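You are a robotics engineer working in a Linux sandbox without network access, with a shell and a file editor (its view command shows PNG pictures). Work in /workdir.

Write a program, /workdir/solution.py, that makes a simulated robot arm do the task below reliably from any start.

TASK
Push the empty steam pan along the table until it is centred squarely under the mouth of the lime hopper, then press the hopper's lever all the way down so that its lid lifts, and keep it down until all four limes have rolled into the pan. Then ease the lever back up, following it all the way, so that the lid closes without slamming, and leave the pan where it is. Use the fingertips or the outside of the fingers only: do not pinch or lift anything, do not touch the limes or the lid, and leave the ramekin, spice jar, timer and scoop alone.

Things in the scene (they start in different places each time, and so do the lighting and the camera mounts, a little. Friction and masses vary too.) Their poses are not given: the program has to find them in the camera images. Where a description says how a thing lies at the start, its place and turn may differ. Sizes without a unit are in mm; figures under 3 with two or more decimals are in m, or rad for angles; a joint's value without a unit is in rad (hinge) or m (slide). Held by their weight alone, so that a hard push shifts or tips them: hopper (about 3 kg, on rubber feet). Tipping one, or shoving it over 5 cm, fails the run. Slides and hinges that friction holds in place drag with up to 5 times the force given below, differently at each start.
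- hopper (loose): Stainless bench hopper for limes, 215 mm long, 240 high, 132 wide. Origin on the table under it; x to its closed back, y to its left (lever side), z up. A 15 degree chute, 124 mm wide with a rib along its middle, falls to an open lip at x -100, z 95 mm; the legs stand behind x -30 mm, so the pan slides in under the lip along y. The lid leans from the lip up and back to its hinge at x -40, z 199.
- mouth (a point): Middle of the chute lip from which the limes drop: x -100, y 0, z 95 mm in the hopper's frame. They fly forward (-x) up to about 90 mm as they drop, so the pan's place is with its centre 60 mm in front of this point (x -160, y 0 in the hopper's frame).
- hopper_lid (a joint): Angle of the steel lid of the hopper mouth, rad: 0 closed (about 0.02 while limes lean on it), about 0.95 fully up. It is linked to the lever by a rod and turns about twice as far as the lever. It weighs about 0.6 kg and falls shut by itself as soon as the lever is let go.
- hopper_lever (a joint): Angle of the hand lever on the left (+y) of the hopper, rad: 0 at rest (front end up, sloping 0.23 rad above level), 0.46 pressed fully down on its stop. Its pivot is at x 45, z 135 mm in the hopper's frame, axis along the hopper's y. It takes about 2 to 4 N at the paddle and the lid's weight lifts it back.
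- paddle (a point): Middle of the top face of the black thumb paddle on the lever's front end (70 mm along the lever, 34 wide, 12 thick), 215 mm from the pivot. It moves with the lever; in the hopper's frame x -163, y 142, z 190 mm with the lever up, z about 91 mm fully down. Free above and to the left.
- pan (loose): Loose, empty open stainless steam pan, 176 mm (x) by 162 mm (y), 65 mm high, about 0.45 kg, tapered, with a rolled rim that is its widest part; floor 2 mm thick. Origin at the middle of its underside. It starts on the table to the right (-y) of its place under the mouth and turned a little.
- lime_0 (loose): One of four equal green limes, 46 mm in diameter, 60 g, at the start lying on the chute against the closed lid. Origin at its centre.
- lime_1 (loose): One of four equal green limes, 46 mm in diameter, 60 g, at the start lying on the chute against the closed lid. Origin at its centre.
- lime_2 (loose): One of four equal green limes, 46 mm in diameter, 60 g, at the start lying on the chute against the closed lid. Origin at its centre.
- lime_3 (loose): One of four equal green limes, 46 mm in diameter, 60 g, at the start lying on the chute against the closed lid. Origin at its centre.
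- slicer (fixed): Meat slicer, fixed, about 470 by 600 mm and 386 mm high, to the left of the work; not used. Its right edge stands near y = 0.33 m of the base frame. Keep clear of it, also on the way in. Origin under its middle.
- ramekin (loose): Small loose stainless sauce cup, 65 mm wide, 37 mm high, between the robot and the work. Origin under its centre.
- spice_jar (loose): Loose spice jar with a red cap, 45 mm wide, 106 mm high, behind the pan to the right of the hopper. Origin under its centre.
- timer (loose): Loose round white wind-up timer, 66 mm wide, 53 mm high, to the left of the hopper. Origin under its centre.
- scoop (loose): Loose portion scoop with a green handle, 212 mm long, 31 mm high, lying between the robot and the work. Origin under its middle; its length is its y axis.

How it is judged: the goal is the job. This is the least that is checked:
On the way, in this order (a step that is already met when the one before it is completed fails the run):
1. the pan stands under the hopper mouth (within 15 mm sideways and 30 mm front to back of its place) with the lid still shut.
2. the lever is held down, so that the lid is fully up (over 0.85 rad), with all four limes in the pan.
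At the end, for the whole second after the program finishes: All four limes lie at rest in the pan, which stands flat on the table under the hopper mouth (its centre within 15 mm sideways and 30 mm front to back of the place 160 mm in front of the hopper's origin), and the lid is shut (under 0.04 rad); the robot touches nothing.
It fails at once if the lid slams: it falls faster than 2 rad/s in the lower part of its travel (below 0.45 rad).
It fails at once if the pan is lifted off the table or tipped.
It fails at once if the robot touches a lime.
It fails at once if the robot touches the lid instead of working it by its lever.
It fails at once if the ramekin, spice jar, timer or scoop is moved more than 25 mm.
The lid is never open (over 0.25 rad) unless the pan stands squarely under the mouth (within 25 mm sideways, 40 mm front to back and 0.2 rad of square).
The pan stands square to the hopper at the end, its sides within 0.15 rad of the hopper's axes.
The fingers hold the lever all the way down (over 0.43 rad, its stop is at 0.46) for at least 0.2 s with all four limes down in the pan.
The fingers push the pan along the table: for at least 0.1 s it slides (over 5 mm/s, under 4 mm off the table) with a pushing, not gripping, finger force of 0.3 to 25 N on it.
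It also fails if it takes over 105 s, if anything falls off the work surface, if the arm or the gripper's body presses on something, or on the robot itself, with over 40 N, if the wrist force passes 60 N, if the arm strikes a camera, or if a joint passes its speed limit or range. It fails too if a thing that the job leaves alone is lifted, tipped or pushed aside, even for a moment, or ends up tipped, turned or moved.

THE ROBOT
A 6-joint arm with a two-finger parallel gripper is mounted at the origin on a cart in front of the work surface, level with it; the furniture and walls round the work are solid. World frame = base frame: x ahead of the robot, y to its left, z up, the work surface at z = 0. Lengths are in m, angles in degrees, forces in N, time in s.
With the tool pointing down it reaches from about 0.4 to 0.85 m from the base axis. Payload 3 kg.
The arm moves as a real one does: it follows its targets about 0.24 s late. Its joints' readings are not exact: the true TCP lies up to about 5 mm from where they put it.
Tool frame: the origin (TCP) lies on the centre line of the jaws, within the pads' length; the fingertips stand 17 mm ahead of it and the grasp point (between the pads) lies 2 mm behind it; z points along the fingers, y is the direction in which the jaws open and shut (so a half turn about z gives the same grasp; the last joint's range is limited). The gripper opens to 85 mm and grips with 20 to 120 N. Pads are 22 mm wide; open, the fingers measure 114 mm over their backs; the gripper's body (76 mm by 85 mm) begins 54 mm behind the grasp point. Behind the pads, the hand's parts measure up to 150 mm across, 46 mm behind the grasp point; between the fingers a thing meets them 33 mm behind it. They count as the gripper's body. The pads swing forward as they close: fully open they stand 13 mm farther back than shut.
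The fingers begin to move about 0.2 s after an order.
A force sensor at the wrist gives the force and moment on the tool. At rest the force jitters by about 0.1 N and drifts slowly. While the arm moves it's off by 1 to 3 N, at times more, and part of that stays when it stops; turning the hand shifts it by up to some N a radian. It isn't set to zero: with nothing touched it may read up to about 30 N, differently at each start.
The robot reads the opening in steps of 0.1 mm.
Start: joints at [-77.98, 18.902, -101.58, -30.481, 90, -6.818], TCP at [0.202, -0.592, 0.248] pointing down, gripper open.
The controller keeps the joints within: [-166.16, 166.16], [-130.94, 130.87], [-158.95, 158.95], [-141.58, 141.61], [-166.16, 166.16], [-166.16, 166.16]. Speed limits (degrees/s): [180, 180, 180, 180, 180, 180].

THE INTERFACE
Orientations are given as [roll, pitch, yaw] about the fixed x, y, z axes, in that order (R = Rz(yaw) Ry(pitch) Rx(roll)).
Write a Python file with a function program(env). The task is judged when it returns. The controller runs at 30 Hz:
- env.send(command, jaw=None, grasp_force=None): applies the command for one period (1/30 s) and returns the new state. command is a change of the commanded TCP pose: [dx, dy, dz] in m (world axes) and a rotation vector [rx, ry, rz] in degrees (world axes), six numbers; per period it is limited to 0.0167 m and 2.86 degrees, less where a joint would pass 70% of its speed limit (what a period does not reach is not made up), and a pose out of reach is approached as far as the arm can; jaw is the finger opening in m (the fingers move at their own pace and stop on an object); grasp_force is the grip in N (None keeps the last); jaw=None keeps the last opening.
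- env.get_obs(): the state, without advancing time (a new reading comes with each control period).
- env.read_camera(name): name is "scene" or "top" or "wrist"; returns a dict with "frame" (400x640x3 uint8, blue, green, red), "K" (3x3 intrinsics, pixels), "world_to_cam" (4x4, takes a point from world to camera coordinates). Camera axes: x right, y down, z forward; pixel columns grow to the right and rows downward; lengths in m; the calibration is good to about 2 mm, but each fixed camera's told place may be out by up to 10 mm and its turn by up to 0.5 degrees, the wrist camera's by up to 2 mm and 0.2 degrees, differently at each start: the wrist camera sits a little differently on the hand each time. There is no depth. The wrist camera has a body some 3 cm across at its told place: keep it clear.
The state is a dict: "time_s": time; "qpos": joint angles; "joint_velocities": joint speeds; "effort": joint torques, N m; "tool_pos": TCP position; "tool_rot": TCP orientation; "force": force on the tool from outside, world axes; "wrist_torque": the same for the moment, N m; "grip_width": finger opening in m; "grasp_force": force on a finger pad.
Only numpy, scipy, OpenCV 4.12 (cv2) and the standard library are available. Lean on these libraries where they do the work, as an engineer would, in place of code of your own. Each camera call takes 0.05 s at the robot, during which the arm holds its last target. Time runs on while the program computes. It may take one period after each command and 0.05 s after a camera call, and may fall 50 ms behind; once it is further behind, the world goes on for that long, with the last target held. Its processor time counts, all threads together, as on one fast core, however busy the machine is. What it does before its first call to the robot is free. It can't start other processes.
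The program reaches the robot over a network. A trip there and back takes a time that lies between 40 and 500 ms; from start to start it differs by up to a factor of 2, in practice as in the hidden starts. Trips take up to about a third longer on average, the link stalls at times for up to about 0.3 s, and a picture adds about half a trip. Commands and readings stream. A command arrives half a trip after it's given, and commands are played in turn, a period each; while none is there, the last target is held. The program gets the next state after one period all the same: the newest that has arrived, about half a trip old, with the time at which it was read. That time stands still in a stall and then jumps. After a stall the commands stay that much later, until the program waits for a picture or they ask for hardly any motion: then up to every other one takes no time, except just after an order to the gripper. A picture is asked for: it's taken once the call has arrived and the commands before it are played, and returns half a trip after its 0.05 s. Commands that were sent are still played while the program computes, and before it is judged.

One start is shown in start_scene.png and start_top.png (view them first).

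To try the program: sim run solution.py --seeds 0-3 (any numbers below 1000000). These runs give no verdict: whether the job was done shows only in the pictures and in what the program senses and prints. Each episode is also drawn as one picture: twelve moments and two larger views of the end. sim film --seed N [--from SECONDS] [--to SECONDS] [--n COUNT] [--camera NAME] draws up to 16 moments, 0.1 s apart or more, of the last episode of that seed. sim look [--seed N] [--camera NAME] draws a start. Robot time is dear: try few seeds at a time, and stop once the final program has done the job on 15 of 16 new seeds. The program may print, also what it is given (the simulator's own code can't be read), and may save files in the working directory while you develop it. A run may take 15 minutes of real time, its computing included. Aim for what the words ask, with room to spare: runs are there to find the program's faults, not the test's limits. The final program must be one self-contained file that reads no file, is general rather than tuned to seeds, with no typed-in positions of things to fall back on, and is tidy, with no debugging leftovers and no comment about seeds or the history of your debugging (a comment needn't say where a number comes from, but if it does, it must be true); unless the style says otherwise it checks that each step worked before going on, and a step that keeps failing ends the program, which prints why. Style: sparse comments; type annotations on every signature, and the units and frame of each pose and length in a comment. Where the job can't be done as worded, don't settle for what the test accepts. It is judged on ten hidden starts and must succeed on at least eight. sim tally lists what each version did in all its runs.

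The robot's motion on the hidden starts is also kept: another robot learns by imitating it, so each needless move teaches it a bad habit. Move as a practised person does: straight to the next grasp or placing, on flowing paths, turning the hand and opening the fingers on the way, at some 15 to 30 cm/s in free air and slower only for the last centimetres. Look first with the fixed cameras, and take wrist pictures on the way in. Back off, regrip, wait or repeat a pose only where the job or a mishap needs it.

View /workdir/start_scene.png

View /workdir/start_top.png

```bash
cd /workdir; ls -la; sim --help; sim run --help; sim look --help; sim film --help; nproc; python3 -c "import numpy,scipy,cv2;print(numpy.__version__,scipy.__version__,cv2.__version__)"; python3 -c "import matplotlib"
```

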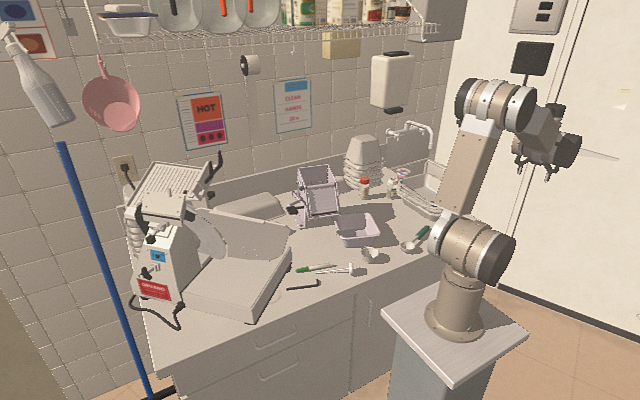

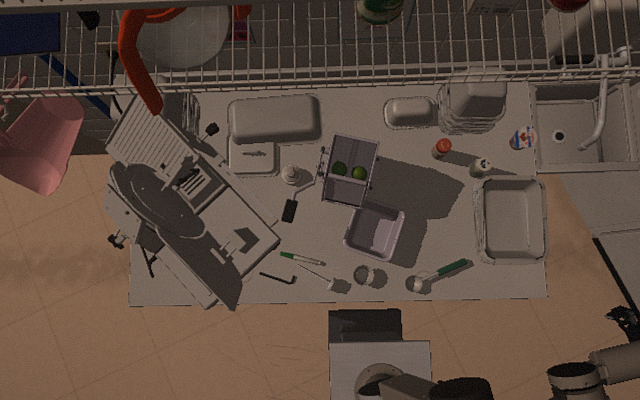

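```text
total 920
drwxr-xr-x  3 agent agent   4096 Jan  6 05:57 .
drwxr-xr-x 23 root  root    4096 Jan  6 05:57 ..
drwxr-xr-x  2 agent agent   4096 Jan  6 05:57 pics
-rw-r--r--  1 agent agent 465308 Jan  1  1970 start_scene.png
-rw-r--r--  1 agent agent 461584 Jan  1  1970 start_top.png
usage: sim [-h] {run,look,film,tally} ...

positional arguments:
  {run,look,film,tally}

options:
  -h, --help            show this help message and exit
usage: sim run [-h] [--seeds SEEDS] [--film] program

positional arguments:
  program

options:
  -h, --help     show this help message and exit
  --seeds SEEDS
  --film
usage: sim look [-h] [--seed SEED] [--camera CAMERA]

options:
  -h, --help       show this help message and exit
  --seed SEED
  --camera CAMERA
usage: sim film [-h] [--seed SEED] [--from START] [--to STOP] [--n N]
                [--camera CAMERA]

options:
  -h, --help       show this help message and exit
  --seed SEED
  --from START
  --to STOP
  --n N
  --camera CAMERA
4
2.3.5 1.16.1 4.12.0
Traceback (most recent call last):
  File "<string>", line 1, in <module>
    import matplotlib
ModuleNotFoundError: No module named 'matplotlib'
```

```bash
cd /workdir; mkdir -p d; cat > probe.py <<'E'
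import numpy as np, cv2, pickle, os, time
def program(env):
    o=env.get_obs(); print(o)
    d={n:env.read_camera(n) for n in ("scene","top","wrist")}
    d['obs']=env.get_obs()
    np.set_printoptions(precision=4,suppress=True)
    for n in ("scene","top","wrist"): print(n,d[n]['K'],d[n]['world_to_cam'],np.linalg.inv(d[n]['world_to_cam'])[:3,3], d[n].keys())
    print(d['obs']['time_s'])
    k=len([f for f in os.listdir('/workdir/d') if f.startswith('p')])
    pickle.dump(d,open(f'/workdir/d/p{k}.pkl','wb'))
E
time sim run probe.py --seeds 0-1; ls d pics; sim look --seed 2 --camera top; ls pics
```

```text
seed 0: ran (1.86 s)
  peaks (forces smoothed over 0.04 s; joint_speed as a share of its limit): {'wrist_N': 0.02, 'joint_speed': 0.0}
  printed:
    {'time_s': 0.0, 'qpos': array([ -77.98081206,   18.92950654, -101.60104954,  -30.46243357,
             90.00016319,   -6.81886845]), 'joint_velocities': array([ 0.06592207, -0.04119584, -0.15146016, -0.0781771 , -0.13150355,
           -0.00388192]), 'effort': array([ 1.06361497e-03, -4.93600329e+01,  2.30295188e+01, -5.64147333e+00,
            4.02565776e-03,  1.65574230e-03]), 'tool_pos': array([ 0.20174798, -0.59131333,  0.24773413]), 'tool_rot': array([-1.79991750e+02,  6.76212677e-02, -7.11619388e+01]), 'force': array([  3.70990034,   6.9149724 , -11.56883428]), 'wrist_torque': array([ 0.22989707, -0.01410092,  0.06670751]), 'grasp_force': 0.0, 'grip_width': 0.08534599999999999}
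    scene [[364.5405   0.     320.8156]
     [  0.     364.5405 206.5671]
     [  0.       0.       1.    ]] [[-0.53   -0.8476 -0.0259  0.3953]
     [-0.4349  0.2979 -0.8498  0.305 ]
     [ 0.728  -0.4391 -0.5265  1.1195]
     [ 0.      0.      0.      1.    ]] [-0.4729  0.7358  0.8589] dict_keys(['frame', 'K', 'world_to_cam'])
    top [[438.4854   0.     322.8307]
     [  0.     438.4854 204.7731]
     [  0.       0.       1.    ]] [[-0.0002 -1.      0.0015  0.1622]
     [-0.9942  0.     -0.1071  0.5848]
     [ 0.1071 -0.0015 -0.9942  1.3905]
     [ 0.      0.      0.      1.    ]] [0.4325 0.1643 1.4449] dict_keys(['frame', 'K', 'world_to_cam'])
    wrist [[278.2123   0.     318.3713]
     [  0.     278.2123 202.5048]
     [  0.       0.       1.    ]] [[-0.9464 -0.3231 -0.0002  0.0202]
     [-0.3101  0.9081  0.2813  0.5631]
     [-0.0907  0.2663 -0.9596  0.5539]
     [ 0.      0.      0.      1.    ]] [ 0.2439 -0.6524  0.3731] dict_keys(['frame', 'K', 'world_to_cam'])
    0.5167
seed 1: ran (1.97 s)
  peaks (forces smoothed over 0.04 s; joint_speed as a share of its limit): {'wrist_N': 0.02, 'joint_speed': 0.0}
  printed:
    {'time_s': 0.0, 'qpos': array([ -77.98049566,   18.9297965 , -101.60149079,  -30.46274851,
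             90.00025257,   -6.81803156]), 'joint_velocities': array([-0.04320491,  0.03573107, -0.12818526, -0.01906718,  0.17216276,
            0.13381127]), 'effort': array([ 1.97865685e-03, -4.93655662e+01,  2.30316073e+01, -5.64084668e+00,
            8.68850749e-03,  3.89734463e-03]), 'tool_pos': array([ 0.20175118, -0.59131036,  0.2477284 ]), 'tool_rot': array([-1.79991613e+02,  6.80241004e-02, -7.11624593e+01]), 'force': array([ 0.97022877, -6.7458622 , -2.98732512]), 'wrist_torque': array([0.02866335, 0.00604532, 0.01646395]), 'grasp_force': 0.0, 'grip_width': 0.08534599999999999}
    scene [[364.5405   0.     320.8156]
     [  0.     364.5405 206.5671]
     [  0.       0.       1.    ]] [[-0.4989 -0.8666 -0.007   0.4336]
     [-0.4496  0.2656 -0.8528  0.3263]
     [ 0.741  -0.4223 -0.5221  1.104 ]
     [ 0.      0.      0.      1.    ]] [-0.455   0.7553  0.8577] dict_keys(['frame', 'K', 'world_to_cam'])
    top [[438.4854   0.     322.8307]
     [  0.     438.4854 204.7731]
     [  0.       0.       1.    ]] [[-0.0191 -0.9998  0.0024  0.1599]
     [-0.9964  0.0188 -0.083   0.5422]
     [ 0.0829 -0.0039 -0.9965  1.3974]
     [ 0.      0.      0.      1.    ]] [0.4274 0.1551 1.4372] dict_keys(['frame', 'K', 'world_to_cam'])
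    wrist [[278.2123   0.     318.3713]
     [  0.     278.2123 202.5048]
     [  0.       0.       1.    ]] [[-0.9464 -0.3231 -0.0002  0.0202]
     [-0.3101  0.9081  0.2813  0.5631]
     [-0.0907  0.2663 -0.9596  0.5539]
     [ 0.      0.      0.      1.    ]] [ 0.2439 -0.6524  0.3731] dict_keys(['frame', 'K', 'world_to_cam'])
    0.6083
2 run
d:
p0.pkl
p1.pkl

pics:
picture: /workdir/pics/look_1.png
look_1.png

real	0m14.173s
user	0m0.041s
sys	0m0.013s
```

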